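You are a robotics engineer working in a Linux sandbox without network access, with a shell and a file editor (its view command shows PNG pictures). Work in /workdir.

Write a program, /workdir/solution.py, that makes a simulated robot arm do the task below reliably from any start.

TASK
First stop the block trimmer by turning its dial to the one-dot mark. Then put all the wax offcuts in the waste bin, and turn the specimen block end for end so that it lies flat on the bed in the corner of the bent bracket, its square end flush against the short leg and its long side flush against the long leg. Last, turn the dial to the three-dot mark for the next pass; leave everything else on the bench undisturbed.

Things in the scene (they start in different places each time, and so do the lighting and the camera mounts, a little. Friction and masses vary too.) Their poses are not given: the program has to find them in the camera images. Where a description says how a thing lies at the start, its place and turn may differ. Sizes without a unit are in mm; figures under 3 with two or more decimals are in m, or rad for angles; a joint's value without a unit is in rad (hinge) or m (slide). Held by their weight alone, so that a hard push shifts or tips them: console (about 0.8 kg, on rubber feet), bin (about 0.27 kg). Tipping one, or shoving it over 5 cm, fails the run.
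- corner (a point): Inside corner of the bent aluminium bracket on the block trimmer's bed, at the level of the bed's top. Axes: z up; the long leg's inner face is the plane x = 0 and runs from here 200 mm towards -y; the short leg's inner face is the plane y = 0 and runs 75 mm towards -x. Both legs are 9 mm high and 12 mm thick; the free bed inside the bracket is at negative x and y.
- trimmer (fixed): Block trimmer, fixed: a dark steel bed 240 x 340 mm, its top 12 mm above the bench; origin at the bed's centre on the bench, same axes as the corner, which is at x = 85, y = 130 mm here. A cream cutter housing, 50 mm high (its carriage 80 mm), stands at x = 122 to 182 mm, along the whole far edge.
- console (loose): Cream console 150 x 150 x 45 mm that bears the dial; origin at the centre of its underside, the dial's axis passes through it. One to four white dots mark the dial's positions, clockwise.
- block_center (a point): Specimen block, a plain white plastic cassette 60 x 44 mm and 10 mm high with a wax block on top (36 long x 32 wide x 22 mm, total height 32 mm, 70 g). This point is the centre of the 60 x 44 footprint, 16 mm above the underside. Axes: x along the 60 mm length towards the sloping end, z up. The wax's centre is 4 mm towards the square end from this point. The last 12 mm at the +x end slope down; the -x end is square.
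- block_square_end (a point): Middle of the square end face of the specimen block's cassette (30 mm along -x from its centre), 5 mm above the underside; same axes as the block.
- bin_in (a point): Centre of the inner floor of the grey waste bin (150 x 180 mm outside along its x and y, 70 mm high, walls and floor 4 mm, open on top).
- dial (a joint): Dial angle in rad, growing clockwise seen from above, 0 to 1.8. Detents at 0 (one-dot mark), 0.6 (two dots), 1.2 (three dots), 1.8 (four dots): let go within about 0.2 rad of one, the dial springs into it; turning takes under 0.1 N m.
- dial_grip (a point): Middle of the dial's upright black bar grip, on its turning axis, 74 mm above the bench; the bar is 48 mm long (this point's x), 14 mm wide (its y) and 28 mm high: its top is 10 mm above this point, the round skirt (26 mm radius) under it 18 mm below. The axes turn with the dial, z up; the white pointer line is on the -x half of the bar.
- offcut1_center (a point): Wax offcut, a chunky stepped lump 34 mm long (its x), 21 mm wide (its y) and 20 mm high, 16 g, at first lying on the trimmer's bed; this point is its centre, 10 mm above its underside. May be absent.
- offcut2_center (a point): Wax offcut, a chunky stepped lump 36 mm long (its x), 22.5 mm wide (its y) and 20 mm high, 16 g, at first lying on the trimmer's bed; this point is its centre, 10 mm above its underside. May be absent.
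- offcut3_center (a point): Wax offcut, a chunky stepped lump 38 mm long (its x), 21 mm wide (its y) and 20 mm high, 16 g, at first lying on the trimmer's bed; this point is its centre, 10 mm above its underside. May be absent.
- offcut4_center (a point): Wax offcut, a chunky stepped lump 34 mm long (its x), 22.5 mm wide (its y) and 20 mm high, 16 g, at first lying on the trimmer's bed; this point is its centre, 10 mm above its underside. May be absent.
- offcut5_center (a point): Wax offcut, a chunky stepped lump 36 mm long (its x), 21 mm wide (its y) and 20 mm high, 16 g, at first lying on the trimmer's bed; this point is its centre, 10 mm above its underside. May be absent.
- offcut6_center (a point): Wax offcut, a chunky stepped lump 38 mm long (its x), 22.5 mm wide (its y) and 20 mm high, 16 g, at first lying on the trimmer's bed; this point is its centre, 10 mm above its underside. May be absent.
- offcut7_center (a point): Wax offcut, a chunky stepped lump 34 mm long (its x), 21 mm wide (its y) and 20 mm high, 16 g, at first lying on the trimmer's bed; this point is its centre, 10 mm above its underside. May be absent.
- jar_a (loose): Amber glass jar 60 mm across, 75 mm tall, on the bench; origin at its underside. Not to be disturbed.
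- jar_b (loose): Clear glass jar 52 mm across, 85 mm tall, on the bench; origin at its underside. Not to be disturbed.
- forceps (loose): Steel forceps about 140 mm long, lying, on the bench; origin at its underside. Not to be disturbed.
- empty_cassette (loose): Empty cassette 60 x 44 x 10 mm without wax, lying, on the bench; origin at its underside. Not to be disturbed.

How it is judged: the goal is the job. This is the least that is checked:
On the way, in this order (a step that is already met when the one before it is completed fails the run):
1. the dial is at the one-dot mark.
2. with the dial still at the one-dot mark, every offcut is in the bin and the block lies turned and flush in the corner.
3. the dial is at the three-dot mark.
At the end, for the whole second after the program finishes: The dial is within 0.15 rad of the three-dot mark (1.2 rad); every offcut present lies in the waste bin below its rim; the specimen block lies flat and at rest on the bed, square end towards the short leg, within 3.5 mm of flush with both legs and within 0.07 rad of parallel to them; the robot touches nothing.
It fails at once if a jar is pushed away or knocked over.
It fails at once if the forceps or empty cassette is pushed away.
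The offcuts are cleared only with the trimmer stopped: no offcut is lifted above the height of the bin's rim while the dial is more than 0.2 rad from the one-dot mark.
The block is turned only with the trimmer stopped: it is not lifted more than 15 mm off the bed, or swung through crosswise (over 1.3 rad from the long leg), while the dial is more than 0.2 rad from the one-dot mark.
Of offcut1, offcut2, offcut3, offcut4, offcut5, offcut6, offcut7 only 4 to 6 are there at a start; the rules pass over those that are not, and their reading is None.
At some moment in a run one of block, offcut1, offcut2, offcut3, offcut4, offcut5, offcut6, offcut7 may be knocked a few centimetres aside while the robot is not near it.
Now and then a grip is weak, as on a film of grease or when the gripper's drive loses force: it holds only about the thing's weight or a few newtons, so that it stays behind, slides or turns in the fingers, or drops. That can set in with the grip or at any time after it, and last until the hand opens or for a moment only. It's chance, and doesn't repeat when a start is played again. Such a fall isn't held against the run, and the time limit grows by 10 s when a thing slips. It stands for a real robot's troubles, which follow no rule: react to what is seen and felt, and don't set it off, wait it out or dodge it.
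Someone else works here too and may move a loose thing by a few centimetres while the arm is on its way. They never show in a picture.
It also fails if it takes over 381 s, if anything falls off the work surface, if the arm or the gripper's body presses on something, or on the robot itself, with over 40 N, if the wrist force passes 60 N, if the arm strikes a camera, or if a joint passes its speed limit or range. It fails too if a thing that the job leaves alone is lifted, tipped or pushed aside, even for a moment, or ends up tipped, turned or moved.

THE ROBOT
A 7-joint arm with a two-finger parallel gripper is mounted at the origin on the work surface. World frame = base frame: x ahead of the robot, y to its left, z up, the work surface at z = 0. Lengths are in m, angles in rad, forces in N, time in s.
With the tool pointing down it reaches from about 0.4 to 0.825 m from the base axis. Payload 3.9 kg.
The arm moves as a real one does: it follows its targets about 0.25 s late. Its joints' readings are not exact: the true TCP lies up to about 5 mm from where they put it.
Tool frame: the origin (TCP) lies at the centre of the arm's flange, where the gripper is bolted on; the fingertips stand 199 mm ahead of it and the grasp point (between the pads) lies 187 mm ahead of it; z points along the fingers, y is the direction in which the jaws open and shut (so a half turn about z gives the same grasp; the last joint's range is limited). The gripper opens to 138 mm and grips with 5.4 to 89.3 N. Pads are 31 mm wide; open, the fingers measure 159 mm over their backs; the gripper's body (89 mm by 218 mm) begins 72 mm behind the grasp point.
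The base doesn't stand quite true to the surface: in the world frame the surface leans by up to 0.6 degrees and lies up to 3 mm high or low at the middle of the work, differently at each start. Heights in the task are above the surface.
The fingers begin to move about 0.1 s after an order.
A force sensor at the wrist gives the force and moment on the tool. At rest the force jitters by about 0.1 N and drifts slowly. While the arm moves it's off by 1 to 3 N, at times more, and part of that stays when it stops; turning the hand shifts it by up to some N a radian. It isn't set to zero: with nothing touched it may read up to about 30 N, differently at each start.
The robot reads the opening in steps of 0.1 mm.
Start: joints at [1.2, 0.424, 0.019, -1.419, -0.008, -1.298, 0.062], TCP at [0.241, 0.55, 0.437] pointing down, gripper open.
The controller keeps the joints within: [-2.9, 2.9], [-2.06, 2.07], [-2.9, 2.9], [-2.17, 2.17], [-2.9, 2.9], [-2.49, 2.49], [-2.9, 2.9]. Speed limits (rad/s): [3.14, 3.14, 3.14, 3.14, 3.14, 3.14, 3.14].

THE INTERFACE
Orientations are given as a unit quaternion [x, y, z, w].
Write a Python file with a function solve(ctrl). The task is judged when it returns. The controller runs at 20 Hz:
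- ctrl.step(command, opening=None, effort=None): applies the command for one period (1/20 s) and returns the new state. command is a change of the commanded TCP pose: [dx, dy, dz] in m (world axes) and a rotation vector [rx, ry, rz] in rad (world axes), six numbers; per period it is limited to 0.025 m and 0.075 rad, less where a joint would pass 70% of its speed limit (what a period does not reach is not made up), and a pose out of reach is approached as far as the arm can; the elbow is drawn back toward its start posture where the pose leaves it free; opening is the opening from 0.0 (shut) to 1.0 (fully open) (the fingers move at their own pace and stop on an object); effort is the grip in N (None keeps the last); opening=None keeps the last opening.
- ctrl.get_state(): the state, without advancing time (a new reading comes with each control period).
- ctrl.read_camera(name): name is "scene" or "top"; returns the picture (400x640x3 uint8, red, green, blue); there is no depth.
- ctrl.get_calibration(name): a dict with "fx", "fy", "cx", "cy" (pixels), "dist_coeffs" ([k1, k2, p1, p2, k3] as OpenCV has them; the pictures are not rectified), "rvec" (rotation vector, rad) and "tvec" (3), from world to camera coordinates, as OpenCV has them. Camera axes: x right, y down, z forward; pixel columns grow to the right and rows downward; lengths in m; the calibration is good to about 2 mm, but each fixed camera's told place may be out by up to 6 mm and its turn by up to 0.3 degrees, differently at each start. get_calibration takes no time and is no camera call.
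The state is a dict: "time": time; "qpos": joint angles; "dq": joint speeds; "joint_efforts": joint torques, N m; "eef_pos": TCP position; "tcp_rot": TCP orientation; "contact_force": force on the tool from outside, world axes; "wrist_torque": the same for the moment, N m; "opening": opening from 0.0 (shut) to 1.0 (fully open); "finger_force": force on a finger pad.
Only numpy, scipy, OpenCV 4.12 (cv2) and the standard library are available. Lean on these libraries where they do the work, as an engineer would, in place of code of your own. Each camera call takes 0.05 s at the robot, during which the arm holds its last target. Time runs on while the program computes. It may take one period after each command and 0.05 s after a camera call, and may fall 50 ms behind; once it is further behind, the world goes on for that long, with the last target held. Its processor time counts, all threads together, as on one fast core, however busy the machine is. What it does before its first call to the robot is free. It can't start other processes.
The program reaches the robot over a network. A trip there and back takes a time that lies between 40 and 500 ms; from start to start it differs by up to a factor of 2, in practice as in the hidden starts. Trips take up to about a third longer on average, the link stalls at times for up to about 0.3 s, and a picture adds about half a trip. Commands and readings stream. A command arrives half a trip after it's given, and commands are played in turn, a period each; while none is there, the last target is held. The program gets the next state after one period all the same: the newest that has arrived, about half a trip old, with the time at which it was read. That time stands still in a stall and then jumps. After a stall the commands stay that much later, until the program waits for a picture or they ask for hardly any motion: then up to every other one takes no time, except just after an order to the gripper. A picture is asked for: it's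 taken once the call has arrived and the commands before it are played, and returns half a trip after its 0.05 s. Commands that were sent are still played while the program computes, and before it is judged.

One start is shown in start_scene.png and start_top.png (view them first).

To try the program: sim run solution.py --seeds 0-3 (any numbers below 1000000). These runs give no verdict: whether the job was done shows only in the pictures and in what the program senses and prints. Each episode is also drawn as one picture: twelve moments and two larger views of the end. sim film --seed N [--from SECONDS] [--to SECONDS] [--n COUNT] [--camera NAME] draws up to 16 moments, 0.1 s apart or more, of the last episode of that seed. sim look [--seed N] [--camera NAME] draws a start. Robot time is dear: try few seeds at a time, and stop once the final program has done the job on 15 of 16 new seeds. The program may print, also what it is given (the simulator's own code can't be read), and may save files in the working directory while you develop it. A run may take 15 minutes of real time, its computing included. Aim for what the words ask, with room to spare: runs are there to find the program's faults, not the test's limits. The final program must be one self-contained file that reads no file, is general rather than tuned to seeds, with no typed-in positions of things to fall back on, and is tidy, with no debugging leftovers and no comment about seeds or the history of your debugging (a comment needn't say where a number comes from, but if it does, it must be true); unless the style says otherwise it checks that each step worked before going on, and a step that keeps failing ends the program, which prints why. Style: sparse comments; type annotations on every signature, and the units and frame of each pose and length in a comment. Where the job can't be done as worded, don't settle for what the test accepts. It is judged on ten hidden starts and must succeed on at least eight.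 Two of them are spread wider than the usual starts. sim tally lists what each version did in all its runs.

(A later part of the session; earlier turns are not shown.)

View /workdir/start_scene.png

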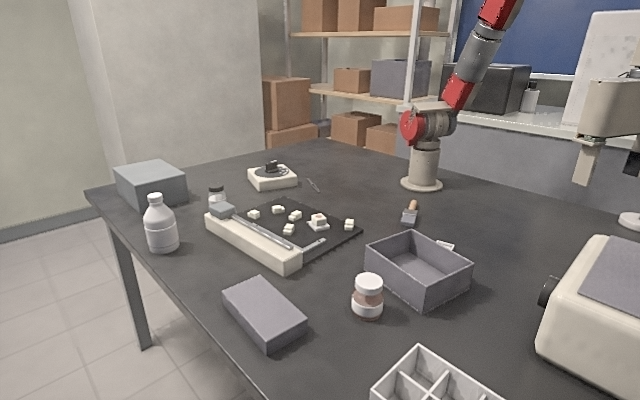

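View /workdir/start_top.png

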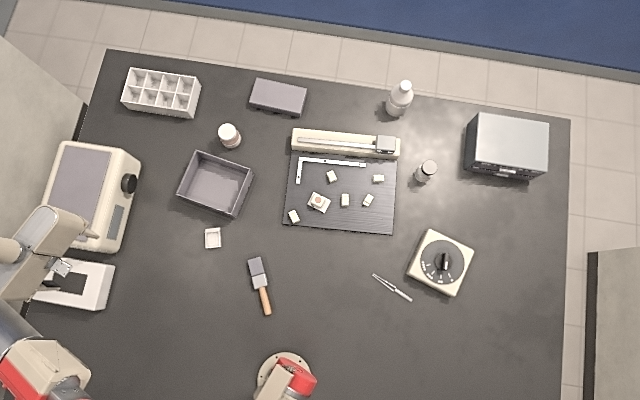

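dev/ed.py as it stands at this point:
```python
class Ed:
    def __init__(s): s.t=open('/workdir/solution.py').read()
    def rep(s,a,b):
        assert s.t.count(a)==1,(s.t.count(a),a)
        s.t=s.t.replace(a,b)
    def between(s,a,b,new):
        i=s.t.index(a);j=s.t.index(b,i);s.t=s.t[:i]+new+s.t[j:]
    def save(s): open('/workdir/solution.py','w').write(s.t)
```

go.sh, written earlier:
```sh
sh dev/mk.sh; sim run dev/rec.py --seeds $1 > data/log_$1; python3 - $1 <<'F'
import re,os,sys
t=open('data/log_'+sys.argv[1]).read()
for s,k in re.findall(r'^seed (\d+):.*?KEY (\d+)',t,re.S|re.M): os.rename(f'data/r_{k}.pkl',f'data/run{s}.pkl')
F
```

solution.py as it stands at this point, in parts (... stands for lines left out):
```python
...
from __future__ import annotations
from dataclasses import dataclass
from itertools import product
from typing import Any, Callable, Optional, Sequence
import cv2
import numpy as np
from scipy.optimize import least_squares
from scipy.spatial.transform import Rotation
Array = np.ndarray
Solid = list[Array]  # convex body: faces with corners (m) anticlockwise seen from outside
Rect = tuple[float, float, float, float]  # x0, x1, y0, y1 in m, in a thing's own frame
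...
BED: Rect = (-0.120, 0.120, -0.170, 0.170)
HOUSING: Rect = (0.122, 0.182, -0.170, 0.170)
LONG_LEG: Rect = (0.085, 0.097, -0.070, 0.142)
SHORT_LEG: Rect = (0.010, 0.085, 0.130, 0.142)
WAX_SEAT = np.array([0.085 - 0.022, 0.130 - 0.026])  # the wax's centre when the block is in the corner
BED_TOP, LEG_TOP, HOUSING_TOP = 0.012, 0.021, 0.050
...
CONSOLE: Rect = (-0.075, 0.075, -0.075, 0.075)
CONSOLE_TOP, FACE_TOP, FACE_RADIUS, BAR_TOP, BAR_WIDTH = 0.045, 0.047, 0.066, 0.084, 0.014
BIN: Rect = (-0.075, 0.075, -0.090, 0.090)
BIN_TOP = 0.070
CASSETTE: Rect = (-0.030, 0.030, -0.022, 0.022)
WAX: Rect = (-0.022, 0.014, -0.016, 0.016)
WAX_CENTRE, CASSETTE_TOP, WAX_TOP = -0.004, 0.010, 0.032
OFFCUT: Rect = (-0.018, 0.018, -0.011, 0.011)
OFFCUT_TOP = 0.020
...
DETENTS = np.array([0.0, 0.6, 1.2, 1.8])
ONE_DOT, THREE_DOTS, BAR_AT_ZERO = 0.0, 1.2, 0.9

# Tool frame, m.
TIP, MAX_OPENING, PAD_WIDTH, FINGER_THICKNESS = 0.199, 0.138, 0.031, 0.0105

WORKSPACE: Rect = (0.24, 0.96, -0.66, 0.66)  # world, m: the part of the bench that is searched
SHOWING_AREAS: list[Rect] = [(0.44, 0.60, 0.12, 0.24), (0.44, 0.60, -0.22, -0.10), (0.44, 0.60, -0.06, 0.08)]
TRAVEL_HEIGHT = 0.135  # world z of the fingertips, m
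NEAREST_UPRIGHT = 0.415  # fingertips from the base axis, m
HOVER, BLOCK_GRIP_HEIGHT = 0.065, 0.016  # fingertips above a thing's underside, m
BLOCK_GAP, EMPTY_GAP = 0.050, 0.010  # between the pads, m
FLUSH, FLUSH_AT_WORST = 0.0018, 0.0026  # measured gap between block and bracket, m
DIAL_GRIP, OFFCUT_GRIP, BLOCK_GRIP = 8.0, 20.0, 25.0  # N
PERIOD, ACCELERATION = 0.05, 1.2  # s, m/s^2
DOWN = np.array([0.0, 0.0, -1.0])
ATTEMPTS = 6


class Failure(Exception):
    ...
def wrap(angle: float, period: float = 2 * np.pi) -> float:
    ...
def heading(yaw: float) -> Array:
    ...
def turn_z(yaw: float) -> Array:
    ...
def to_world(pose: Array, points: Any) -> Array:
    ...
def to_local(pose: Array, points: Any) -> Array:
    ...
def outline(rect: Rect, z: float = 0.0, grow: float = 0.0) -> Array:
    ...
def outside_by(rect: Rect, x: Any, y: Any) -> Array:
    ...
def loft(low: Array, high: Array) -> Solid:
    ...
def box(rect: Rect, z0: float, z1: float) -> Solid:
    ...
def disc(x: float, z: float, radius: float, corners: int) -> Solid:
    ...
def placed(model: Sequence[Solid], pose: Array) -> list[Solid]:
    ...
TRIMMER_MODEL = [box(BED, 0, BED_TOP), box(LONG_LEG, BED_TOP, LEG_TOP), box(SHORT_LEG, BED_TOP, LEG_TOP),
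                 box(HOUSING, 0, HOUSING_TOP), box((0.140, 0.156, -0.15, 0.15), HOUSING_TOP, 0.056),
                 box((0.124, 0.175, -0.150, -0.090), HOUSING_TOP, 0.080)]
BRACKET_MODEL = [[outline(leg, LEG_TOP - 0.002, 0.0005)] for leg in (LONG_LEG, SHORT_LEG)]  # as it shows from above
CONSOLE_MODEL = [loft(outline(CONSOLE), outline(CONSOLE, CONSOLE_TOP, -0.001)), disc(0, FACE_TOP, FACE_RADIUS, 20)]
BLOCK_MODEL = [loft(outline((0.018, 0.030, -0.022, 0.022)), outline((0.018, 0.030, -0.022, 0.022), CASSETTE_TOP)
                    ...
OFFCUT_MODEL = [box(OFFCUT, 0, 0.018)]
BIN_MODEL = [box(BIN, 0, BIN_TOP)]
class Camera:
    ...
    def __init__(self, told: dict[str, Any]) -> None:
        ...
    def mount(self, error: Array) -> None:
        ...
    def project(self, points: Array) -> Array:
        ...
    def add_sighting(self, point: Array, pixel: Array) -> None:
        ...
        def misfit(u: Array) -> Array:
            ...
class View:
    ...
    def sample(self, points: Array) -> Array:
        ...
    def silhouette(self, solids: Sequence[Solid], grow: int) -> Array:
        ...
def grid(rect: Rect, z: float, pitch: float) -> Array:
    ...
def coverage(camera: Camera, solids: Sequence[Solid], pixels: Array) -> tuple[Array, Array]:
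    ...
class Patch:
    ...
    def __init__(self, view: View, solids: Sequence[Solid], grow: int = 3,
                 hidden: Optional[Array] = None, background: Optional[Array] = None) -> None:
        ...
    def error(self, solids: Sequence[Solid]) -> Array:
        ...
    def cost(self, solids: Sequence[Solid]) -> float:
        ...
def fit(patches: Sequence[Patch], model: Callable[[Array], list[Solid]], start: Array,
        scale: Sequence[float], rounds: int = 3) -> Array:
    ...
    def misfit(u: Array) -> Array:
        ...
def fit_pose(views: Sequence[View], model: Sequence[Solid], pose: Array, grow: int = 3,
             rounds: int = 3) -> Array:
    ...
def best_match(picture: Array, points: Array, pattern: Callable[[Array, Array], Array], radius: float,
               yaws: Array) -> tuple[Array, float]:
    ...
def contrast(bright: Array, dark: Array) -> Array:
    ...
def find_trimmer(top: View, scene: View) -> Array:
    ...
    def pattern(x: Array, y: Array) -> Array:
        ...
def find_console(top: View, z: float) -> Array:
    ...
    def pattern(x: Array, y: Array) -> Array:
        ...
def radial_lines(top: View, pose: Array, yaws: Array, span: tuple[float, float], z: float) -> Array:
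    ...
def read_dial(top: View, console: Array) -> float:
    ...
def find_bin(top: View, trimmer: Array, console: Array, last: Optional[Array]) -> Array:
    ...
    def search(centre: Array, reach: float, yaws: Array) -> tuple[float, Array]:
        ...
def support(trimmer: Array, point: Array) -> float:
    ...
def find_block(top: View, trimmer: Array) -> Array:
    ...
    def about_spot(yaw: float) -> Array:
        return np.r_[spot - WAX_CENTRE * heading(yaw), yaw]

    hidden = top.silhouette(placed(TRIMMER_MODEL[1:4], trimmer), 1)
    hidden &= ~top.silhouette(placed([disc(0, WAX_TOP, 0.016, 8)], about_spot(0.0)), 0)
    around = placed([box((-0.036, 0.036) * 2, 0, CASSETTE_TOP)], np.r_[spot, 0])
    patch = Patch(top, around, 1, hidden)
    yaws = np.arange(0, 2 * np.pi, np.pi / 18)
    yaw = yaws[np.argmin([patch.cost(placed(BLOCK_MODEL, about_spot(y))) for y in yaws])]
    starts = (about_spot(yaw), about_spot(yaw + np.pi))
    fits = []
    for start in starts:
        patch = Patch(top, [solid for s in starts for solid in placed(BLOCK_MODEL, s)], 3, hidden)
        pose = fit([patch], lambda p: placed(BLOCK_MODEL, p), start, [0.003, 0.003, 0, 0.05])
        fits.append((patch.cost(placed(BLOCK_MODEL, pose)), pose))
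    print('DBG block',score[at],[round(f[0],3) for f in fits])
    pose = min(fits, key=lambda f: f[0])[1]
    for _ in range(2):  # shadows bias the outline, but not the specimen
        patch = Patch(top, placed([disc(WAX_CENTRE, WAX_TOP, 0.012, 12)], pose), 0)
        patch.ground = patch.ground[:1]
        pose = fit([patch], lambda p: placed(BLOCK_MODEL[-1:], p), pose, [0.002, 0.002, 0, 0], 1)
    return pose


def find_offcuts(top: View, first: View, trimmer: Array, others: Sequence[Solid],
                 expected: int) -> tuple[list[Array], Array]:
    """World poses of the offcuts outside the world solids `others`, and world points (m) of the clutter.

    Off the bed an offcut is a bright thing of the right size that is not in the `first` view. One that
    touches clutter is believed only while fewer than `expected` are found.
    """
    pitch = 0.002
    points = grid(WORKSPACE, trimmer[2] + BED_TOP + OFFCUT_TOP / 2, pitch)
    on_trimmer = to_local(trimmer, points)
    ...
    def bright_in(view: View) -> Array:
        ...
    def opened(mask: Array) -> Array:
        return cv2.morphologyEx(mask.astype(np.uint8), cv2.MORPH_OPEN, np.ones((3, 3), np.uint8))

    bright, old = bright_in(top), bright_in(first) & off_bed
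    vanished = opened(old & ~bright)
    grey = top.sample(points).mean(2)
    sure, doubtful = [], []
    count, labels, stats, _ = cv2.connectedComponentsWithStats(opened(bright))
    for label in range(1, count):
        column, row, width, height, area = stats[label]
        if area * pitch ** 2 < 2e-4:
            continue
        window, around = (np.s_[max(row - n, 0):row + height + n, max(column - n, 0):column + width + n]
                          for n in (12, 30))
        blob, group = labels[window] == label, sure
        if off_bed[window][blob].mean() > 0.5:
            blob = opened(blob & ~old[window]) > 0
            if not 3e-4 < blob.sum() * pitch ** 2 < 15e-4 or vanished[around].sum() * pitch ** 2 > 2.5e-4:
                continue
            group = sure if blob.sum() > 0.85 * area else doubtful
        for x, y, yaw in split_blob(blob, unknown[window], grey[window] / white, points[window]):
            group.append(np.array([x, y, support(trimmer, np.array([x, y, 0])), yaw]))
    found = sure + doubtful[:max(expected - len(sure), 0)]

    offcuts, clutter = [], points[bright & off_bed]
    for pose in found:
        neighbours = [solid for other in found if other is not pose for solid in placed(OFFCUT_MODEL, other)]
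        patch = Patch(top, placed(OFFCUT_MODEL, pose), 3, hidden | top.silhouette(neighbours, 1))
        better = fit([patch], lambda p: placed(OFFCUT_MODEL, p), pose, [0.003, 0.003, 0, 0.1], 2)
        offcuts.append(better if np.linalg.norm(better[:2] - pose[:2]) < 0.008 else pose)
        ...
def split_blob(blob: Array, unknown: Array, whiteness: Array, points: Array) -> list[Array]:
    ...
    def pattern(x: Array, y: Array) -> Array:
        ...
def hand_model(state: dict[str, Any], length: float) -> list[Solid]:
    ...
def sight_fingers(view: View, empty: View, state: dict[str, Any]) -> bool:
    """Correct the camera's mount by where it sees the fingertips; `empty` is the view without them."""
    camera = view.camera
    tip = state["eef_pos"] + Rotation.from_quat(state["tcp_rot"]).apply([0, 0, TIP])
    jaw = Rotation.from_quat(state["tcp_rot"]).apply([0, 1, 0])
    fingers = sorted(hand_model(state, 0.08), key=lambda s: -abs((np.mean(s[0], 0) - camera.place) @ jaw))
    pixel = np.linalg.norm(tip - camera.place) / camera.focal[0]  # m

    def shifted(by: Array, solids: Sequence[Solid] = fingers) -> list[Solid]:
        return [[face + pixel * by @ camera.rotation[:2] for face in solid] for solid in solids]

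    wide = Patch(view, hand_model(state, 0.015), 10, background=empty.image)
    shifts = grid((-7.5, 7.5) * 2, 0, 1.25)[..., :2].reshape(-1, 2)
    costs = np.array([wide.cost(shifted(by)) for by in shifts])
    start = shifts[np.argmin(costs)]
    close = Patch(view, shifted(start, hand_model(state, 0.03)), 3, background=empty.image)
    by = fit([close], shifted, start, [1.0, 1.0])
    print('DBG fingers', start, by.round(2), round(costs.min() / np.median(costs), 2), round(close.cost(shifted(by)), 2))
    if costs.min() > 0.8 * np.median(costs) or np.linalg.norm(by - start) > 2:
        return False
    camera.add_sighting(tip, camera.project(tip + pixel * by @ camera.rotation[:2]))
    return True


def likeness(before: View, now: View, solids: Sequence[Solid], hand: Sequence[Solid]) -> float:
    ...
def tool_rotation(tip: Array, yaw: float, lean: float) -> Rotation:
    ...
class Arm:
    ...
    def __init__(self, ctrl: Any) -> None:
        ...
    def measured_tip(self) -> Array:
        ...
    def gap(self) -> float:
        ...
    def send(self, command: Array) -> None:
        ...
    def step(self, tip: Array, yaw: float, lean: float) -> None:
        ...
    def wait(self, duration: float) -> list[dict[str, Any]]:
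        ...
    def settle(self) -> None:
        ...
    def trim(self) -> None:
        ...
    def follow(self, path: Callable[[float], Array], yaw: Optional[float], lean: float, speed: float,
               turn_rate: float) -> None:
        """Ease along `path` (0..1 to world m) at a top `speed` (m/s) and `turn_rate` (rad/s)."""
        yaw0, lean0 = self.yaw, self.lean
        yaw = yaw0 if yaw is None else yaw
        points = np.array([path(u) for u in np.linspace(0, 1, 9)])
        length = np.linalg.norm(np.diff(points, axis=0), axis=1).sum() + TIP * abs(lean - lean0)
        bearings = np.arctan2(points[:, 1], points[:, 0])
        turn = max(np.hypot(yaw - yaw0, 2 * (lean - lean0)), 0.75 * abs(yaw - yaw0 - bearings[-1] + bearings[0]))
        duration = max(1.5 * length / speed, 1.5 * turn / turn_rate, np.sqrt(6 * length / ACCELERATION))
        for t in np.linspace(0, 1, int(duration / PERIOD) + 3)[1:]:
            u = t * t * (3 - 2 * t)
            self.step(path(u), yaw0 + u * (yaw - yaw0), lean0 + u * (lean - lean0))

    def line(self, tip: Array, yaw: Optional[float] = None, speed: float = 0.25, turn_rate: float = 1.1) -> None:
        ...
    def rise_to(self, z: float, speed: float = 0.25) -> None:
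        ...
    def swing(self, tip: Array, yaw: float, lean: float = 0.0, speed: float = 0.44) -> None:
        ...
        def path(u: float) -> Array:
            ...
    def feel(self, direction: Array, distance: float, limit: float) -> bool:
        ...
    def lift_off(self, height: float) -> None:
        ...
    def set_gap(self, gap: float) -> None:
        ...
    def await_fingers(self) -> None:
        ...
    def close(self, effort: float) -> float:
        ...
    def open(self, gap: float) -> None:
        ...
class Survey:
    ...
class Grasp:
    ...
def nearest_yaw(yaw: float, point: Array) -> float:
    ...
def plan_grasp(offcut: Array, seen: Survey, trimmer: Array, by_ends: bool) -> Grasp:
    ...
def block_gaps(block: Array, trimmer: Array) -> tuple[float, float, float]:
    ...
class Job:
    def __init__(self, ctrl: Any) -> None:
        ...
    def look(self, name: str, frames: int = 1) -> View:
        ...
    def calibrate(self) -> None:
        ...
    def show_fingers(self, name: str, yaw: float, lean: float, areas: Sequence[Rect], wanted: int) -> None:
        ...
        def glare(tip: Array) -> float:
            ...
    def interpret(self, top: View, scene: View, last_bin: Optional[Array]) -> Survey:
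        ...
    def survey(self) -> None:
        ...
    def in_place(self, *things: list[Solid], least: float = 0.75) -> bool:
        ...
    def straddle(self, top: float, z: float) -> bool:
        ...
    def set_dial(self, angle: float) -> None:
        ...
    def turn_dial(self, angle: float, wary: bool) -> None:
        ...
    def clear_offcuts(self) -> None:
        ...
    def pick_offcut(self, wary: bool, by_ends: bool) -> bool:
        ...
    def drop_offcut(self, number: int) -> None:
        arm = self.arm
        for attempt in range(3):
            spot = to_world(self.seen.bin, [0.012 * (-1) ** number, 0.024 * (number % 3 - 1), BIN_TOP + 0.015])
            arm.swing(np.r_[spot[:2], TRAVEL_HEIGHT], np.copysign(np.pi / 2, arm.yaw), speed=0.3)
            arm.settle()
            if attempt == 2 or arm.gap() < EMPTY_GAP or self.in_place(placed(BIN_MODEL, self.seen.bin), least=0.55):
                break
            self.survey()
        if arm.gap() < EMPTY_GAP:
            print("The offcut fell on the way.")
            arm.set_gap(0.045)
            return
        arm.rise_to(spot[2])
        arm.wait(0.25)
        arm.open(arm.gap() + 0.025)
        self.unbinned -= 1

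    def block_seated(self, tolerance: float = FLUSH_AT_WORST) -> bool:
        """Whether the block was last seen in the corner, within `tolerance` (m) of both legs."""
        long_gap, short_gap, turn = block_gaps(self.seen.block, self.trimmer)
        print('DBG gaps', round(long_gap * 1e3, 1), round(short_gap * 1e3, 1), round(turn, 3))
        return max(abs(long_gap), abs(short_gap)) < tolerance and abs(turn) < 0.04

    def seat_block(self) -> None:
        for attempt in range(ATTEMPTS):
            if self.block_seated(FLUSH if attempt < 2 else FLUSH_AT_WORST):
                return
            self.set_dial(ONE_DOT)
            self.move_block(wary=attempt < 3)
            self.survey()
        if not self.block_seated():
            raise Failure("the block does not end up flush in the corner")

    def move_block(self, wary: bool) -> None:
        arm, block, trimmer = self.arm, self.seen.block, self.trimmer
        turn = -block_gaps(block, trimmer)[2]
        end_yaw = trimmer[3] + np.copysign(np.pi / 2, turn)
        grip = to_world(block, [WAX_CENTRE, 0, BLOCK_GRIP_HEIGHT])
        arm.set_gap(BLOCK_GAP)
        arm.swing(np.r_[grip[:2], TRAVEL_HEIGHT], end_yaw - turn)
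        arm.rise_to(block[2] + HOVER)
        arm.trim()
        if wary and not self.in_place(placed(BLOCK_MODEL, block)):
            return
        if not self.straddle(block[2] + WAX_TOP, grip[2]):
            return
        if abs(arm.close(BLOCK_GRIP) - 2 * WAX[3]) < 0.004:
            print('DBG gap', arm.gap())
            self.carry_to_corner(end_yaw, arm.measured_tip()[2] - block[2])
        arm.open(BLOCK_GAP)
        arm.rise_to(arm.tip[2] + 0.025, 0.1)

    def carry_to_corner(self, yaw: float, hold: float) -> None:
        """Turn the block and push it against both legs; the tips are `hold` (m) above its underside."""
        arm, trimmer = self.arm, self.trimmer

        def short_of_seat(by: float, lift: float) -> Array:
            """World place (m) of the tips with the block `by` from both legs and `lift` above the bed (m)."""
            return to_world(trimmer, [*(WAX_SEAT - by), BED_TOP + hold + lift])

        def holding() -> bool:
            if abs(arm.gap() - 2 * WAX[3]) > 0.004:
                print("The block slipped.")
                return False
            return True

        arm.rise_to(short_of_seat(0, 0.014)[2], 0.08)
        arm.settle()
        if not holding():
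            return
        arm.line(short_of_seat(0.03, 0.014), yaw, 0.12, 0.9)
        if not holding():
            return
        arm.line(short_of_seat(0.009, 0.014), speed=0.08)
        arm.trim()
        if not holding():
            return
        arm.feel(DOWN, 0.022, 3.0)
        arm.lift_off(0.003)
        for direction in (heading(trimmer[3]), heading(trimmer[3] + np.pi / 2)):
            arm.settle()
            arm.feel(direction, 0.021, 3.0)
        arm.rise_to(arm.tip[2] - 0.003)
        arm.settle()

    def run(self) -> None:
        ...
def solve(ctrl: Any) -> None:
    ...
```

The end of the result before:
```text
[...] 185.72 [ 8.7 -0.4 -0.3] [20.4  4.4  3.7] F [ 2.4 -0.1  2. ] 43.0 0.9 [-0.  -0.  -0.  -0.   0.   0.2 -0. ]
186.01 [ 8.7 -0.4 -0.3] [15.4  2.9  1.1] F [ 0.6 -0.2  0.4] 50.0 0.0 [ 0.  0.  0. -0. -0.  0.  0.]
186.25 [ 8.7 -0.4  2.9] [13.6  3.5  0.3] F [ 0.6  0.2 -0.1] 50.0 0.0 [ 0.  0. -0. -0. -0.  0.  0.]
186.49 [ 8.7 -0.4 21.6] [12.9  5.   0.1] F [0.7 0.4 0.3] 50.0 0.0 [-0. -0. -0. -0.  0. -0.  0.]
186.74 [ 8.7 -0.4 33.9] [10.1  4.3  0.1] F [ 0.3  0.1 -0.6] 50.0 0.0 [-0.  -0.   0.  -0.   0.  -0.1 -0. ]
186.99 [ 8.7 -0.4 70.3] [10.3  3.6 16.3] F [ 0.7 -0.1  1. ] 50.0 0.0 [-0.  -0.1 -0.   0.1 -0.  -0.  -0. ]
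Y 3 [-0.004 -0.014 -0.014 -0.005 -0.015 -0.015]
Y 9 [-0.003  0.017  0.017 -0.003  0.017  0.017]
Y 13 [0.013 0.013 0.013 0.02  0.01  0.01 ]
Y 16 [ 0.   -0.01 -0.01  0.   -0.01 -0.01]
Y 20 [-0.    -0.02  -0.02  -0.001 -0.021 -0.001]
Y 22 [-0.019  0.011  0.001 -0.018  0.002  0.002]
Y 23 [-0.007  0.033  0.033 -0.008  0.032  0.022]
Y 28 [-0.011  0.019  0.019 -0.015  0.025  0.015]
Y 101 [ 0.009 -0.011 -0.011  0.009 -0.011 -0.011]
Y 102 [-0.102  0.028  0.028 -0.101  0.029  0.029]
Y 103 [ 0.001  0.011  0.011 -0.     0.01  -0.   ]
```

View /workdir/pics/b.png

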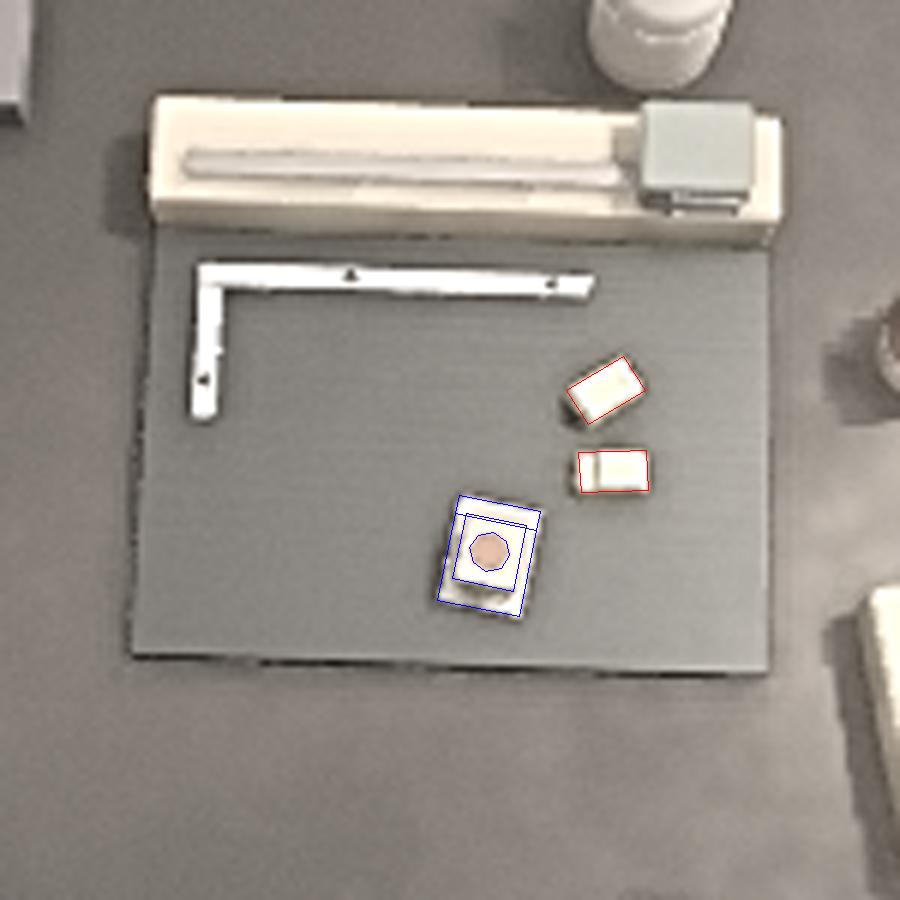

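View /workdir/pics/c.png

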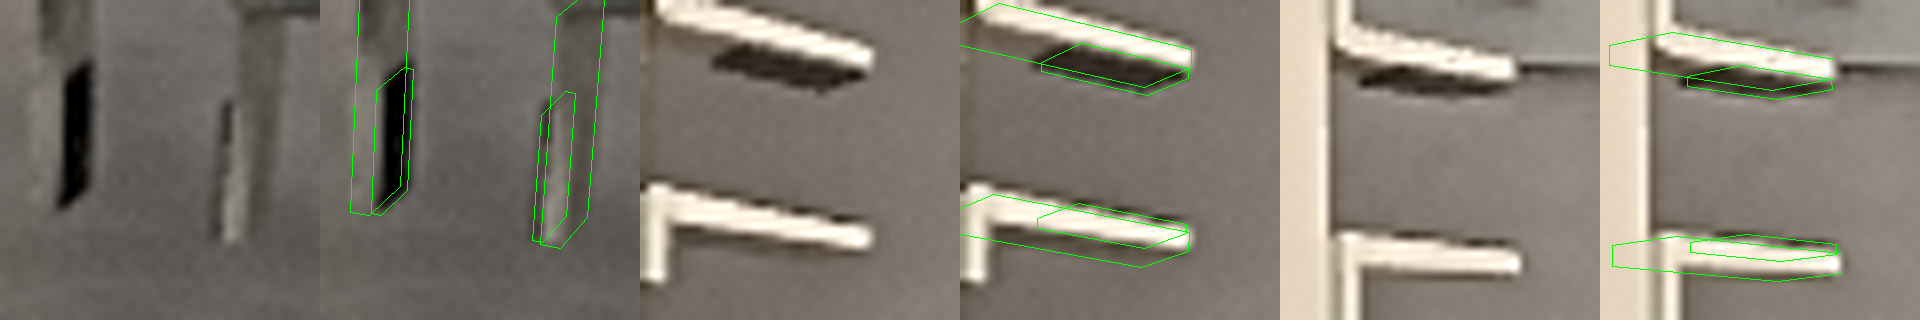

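```bash
cd /workdir; cat data/log_100-103 data/log_drop data/log_20-23 | grep "DBG trim " | tr -d '[]' | awk '{if (sqrt($3*$3+$4*$4+$5*$5)>3.5) print}'; python3 - <<'E'
import pickle,numpy as np
for s in (102,16,28,23):
    log=pickle.load(open(f'data/run{s}.pkl','rb'))[0]
    D=np.array([abs(x['dq']) for c,x in log]);T=np.array([x['time'] for c,x in log]);Q=np.array([x['qpos'] for c,x in log])
    i=np.nonzero(D.max(1)>1.9)[0];print(s,T[i].round(1)[::3],D[i].argmax(1)[::3],Q.min(0).round(2),Q.max(0).round(2))
E
python3 - <<'E'
import sys;sys.path.insert(0,'dev')
from ed import Ed
e=Ed()
e.rep('''[0.002, 0.002, 0, 0], 1)
    return pose
''','''[0.002, 0.002, 0, 0], 1)

    grey = View(top.camera, cv2.GaussianBlur(top.image.mean(2), (0, 0), 0.6))
    clear = View(top.camera, 1 - top.silhouette(placed(TRIMMER_MODEL[1:4], trimmer), 2).astype(np.float32))
    footprint = grid((-0.037, 0.037, -0.029, 0.029), 0.015, 0.001)

    def edge_alignment(candidate: Array) -> float:
        at = to_world(candidate, footprint)
        along, across = np.gradient(grey.sample(at)) * clear.sample(at)
        return np.sum(abs(along.sum(1)) ** 3) + np.sum(abs(across.sum(0)) ** 3)

    spot = to_world(pose, [WAX_CENTRE, 0, 0])
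    return max((about_spot(pose[3] + turn) for turn in np.arange(-0.15, 0.151, 0.01)), key=edge_alignment)
''')
e.rep("pose[:2]) < 0.008 else pose","pose[:2]) < 0.012 else pose")
e.rep("np.linalg.norm(by - start) > 2","np.linalg.norm(by - start) > 3")
e.between("    def block_seated","        print('DBG gaps'",'''    def block_seated(self, strict: bool = False) -> bool:
        """Whether the block was last seen in the corner; unless `strict`, allowing for the camera's error."""
        gap_limit, turn_limit = (0.0018, 0.05) if strict else (0.0026, 0.1)  # m, rad
        long_gap, short_gap, turn = block_gaps(self.seen.block, self.trimmer)
''')
e.rep("< tolerance and abs(turn) < 0.04","< gap_limit and abs(turn) < turn_limit")
e.rep("self.block_seated(FLUSH if attempt < 2 else FLUSH_AT_WORST)","self.block_seated(strict=attempt < 2)")
e.rep("FLUSH, FLUSH_AT_WORST = 0.0018, 0.0026  # measured gap between block and bracket, m\n","")
e.rep("0.065, 0.016","0.065, 0.015")
e.rep("speed=0.3)\n            arm.settle()","speed=0.3)\n            arm.trim()")
e.rep('''            self.carry_to_corner(end_yaw, arm.measured_tip()[2] - block[2])
''','''            if not self.carry_to_corner(end_yaw, arm.measured_tip()[2] - block[2]):
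                print("The block slipped.")
''')
e.between("    def carry_to_corner","    def run",'''    def carry_to_corner(self, yaw: float, hold: float) -> bool:
        """Turn the block and push it against both legs, the tips `hold` (m) above its underside; False if it slips."""
        arm, trimmer = self.arm, self.trimmer
        bed = trimmer[2] + BED_TOP  # world z, m
        corners = to_local(trimmer, to_world(self.seen.block, outline(CASSETTE)))
        behind_a_leg = np.any(corners[:, :2] > [LONG_LEG[0] + 0.003, SHORT_LEG[2] + 0.003])
        lift = 0.014 if behind_a_leg else 0.006

        def short_of_seat(by: float) -> Array:
            """World place (m) of the tips with the lifted block `by` (m) from both legs."""
            return to_world(trimmer, [*(WAX_SEAT - by), BED_TOP + hold + lift])

        def holding() -> bool:
            return abs(arm.gap() - 2 * WAX[3]) < 0.003

        arm.rise_to(bed + hold + lift, 0.08)
        for by, turned in ((0.03, arm.yaw), (0.03, yaw), (0.009, yaw)):
            arm.line(short_of_seat(by), turned, 0.12)
            if not holding():
                return False
        arm.trim()
        arm.feel(DOWN, lift + 0.007, 3.0)
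        if arm.measured_tip()[2] > bed + WAX_TOP - 0.009:
            return False
        arm.lift_off(0.003)
        for direction in (heading(trimmer[3]), heading(trimmer[3] + np.pi / 2)):
            arm.settle()
            if not holding():
                return False
            arm.feel(direction, 0.021, 3.0)
        arm.rise_to(arm.tip[2] - 0.003)
        arm.settle()
        return True

''')
e.save()
E
```

```text
    DBG trim -5.   4.9 -6.4 0.003 0.009 0.007  0.3   0.4  -0.17 -1.73  0.08 -1.   -0.26 5.8
    DBG trim -1.2 -0.8 -3.9  0.004  0.008 -0.     0.46  0.29 -0.3  -1.92  0.1  -0.94 -0.28 5.2
    DBG trim -3.1  3.4 -6.4 0.004 0.009 0.001  0.45  0.29 -0.3  -1.92  0.1  -0.94 -0.25 4.7
    DBG trim -2.  -7.4  0.6 0.007 0.005 0.006 -0.69  0.5   0.08 -1.57 -0.05 -1.06 -0.42 29.2
    DBG trim  2.3  2.8 -0.   0.    -0.     0.006  0.11  0.56 -0.18 -1.67  0.12 -0.92  1.35 51.4
    DBG trim -6.3  0.4 -3.8 -0.     0.012  0.011  0.28  0.29 -0.31 -1.92  0.11 -0.93 -0.46 5.0
    DBG trim -5.4  4.7 -6.5 0.004 0.01  0.013  0.18  0.29 -0.3  -1.91  0.1  -0.94 -0.53 5.3
    DBG trim -2.6  3.7 -6.6 0.003 0.01  0.003  0.45  0.29 -0.3  -1.92  0.1  -0.94 -0.27 4.5
    DBG trim  0.2  2.7 -6.7  0.002  0.009 -0.003  0.45  0.28 -0.3  -1.93  0.1  -0.94 -0.31 4.7
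    DBG trim -2.9 -8.7  2.8 0.017 0.026 0.033 -0.5   0.41 -0.1  -1.73  0.05 -0.97 -1.18 24.8
    DBG trim  0.2  2.8 -6.4  0.004  0.009 -0.004  0.37  0.28 -0.31 -1.93  0.1  -0.94 -0.36 4.6
    DBG trim -5.9  3.  -9.2 0.    0.016 0.006  0.45  0.29 -0.3  -1.91  0.1  -0.94 -0.27 4.3
    DBG trim -6.2  0.8 -3.8 0.003 0.009 0.005  0.28  0.29 -0.3  -1.92  0.1  -0.94 -0.46 5.1
    DBG trim  0.   2.5 -6.6  0.003  0.01  -0.005  0.19  0.29 -0.31 -1.92  0.11 -0.94 -0.57 5.2
102 [26.9 27.1] [6 6] [-0.79  0.26 -0.69 -2.1  -0.67 -1.47 -1.63] [ 1.2   0.97  0.46 -1.22  0.21 -0.59  2.46]
16 [21.1 21.2 21.4] [6 6 6] [-0.92  0.2  -0.76 -2.16 -0.71 -1.3  -1.72] [ 1.31  0.78  0.39 -1.34  0.22 -0.45  2.41]
28 [21.5 21.7 21.9] [6 6 6] [-0.64  0.22 -1.04 -2.17 -0.72 -1.5  -1.85] [ 1.32  0.91  0.39 -1.01  0.25 -0.33  2.48]
23 [24.4] [6] [-0.81  0.18 -0.78 -2.15 -0.77 -1.37 -1.41] [ 1.3   0.81  0.41 -1.12  0.26 -0.49  2.43]
```

```bash
cd /workdir; python3 - <<'E'
import pickle,numpy as np
for s in (9,16,28,23,103,101):
    log=pickle.load(open(f'data/run{s}.pkl','rb'))[0]
    T=np.array([x['time'] for c,x in log]);Q=np.array([x['qpos'] for c,x in log])
    i=np.nonzero(Q[:,3]<-2.12)[0];print(s,sorted(set(T[i].round())))
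import sys;sys.path.insert(0,'dev')
from ed import Ed
e=Ed()
e.rep('''        turn = max(np.hypot(yaw - yaw0, 2 * (lean - lean0)), 0.75 * abs(yaw - yaw0 - bearings[-1] + bearings[0]))
''','''        last_joint = abs(yaw - yaw0 - bearings[-1] + bearings[0]) + 1.2 * abs(lean - lean0)
        turn = max(np.hypot(yaw - yaw0, lean - lean0), 0.75 * last_joint)
''')
e.rep("[(0.44, 0.60, 0.12, 0.24), (0.44, 0.60, -0.22, -0.10), (0.44, 0.60, -0.06, 0.08)]","[(0.48, 0.60, 0.12, 0.24), (0.50, 0.62, -0.22, -0.10), (0.48, 0.60, -0.06, 0.06)]")
e.save()
E
cat > dev/sum.sh <<'E'
grep -v -E "DBG (cand|bin|block|trim |dial |grasp|survey|gap |KEY)|KEY|likeness \[(0.9|1\.|0.8)[^]]*\]|drawn" $1 | sed 's/peaks (.*limit): //'
E
sh dev/go.sh 100,102,104,105; sh dev/sum.sh data/log_100,102,104,105
```

```text
9 []
16 [np.float64(8.0), np.float64(9.0), np.float64(20.0), np.float64(21.0)]
28 [np.float64(21.0), np.float64(22.0), np.float64(23.0)]
23 [np.float64(10.0), np.float64(11.0), np.float64(24.0)]
103 [np.float64(9.0)]
101 []
seed 100: ran (189.92 s, 5.57 s of it while the program computed)
  {'wrist_N': 20.19, 'joint_speed': 0.48}; upsets: ['offcut5 knocked at 8.7 s']
  printed:
    DBG delay 0.28
    DBG fingers [ 0.  -2.5] [ 0.75 -2.24] 0.48 0.31
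    DBG fingers [1.25 0.  ] [1.91 0.24] 0.46 0.3
    DBG fingers [1.25 1.25] [1.35 1.17] 0.69 0.37
    DBG trimmer [ 0.5626 -0.0461 -0.0058 -0.1327]
    DBG gaps 126.2 57.1 1.008
    DBG felt [ 0.  0. -1.] 4.3 cmd 12.8 reached 6.8 of 13.0
    DBG felt [ 1.  -0.1  0. ] 3.5 cmd 14.2 reached 8.3 of 21.0
    DBG felt [0.1 1.  0. ] 3.3 cmd 16.4 reached 9.7 of 21.0
    DBG gaps -1.1 -0.0 0.021
    DBG gaps -1.1 -0.0 0.021
    DBG gaps -1.1 -0.0 0.01
    Done: no offcut seen outside the bin, block in the corner, dial at three dots.
seed 102: ran (220.38 s, 5.53 s of it while the program computed)
  {'wrist_N': 17.44, 'joint_speed': 0.65}; upsets: ['bin was moved 26 mm at 2.9 s', 'offcut3 knocked at 10.8 s']
  printed:
    DBG delay 0.2616800000000001
    DBG fingers [-1.25  0.  ] [-1.26 -0.15] 0.27 0.1
    DBG fingers [-2.5 -2.5] [-0.52 -1.8 ] 0.33 0.29
    DBG fingers [-2.5  0. ] [-0.76  0.59] 0.68 0.47
    DBG trimmer [ 0.6228 -0.0968 -0.0024 -0.0578]
    DBG gaps 128.7 123.5 1.396
    DBG felt [ 0.  0. -1.] 3.8 cmd 11.4 reached 5.0 of 13.0
    DBG felt [ 1.  -0.1  0. ] 3.7 cmd 14.0 reached 7.9 of 21.0
    DBG gaps -0.6 0.0 0.023
    DBG gaps -0.6 0.0 0.023
    DBG gaps -0.7 0.1 0.022
    Done: no offcut seen outside the bin, block in the corner, dial at three dots.
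seed 104: ran (176.67 s, 5.47 s of it while the program computed)
  {'wrist_N': 23.65, 'joint_speed': 0.48}; upsets: ['block knocked at 29.1 s']
  printed:
    DBG delay 0.23166000000000003
    DBG fingers [ 0.   -1.25] [-0.02 -0.47] 0.2 0.16
    DBG fingers [0.   1.25] [0.64 1.7 ] 0.23 0.23
    DBG fingers [-1.25  1.25] [-0.95  0.99] 0.51 0.3
    DBG trimmer [ 0.501   0.0006 -0.0031 -0.1089]
    DBG gaps 60.7 64.3 1.27
    DBG felt [ 0.  0. -1.] 6.8 cmd 13.0 reached 6.9 of 13.0
    DBG felt [ 1.  -0.1  0. ] 3.0 cmd 15.4 reached 9.3 of 21.0
    DBG felt [0.1 1.  0. ] 3.2 cmd 17.4 reached 10.1 of 21.0
    DBG gaps -0.9 -0.2 -0.0
    DBG gaps -0.9 -0.2 -0.0
    DBG gaps -0.9 -0.2 0.02
    Done: no offcut seen outside the bin, block in the corner, dial at three dots.
seed 105: ran (230.97 s, 7.82 s of it while the program computed)
  {'wrist_N': 12.45, 'joint_speed': 0.68}; upsets: ['bin was moved 29 mm at 3.6 s', 'offcut3 knocked at 29.2 s']
  printed:
    DBG delay 0.3533200000000001
    DBG fingers [-1.25 -3.75] [-0.63 -3.18] 0.27 0.15
    DBG fingers [-1.25 -2.5 ] [-2.02 -2.9 ] 0.45 0.32
    DBG fingers [-1.25  1.25] [-0.83  1.31] 0.56 0.27
    DBG trimmer [ 0.4884 -0.0685  0.004   0.0009]
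    The offcut stayed behind.
    The offcut stayed behind.
    The offcut stayed behind.
    The offcut stayed behind.
    The offcut stayed behind.
    The offcut stayed behind.
    Stopped: 1 offcut(s) cannot be brought to the bin.
4 run
```

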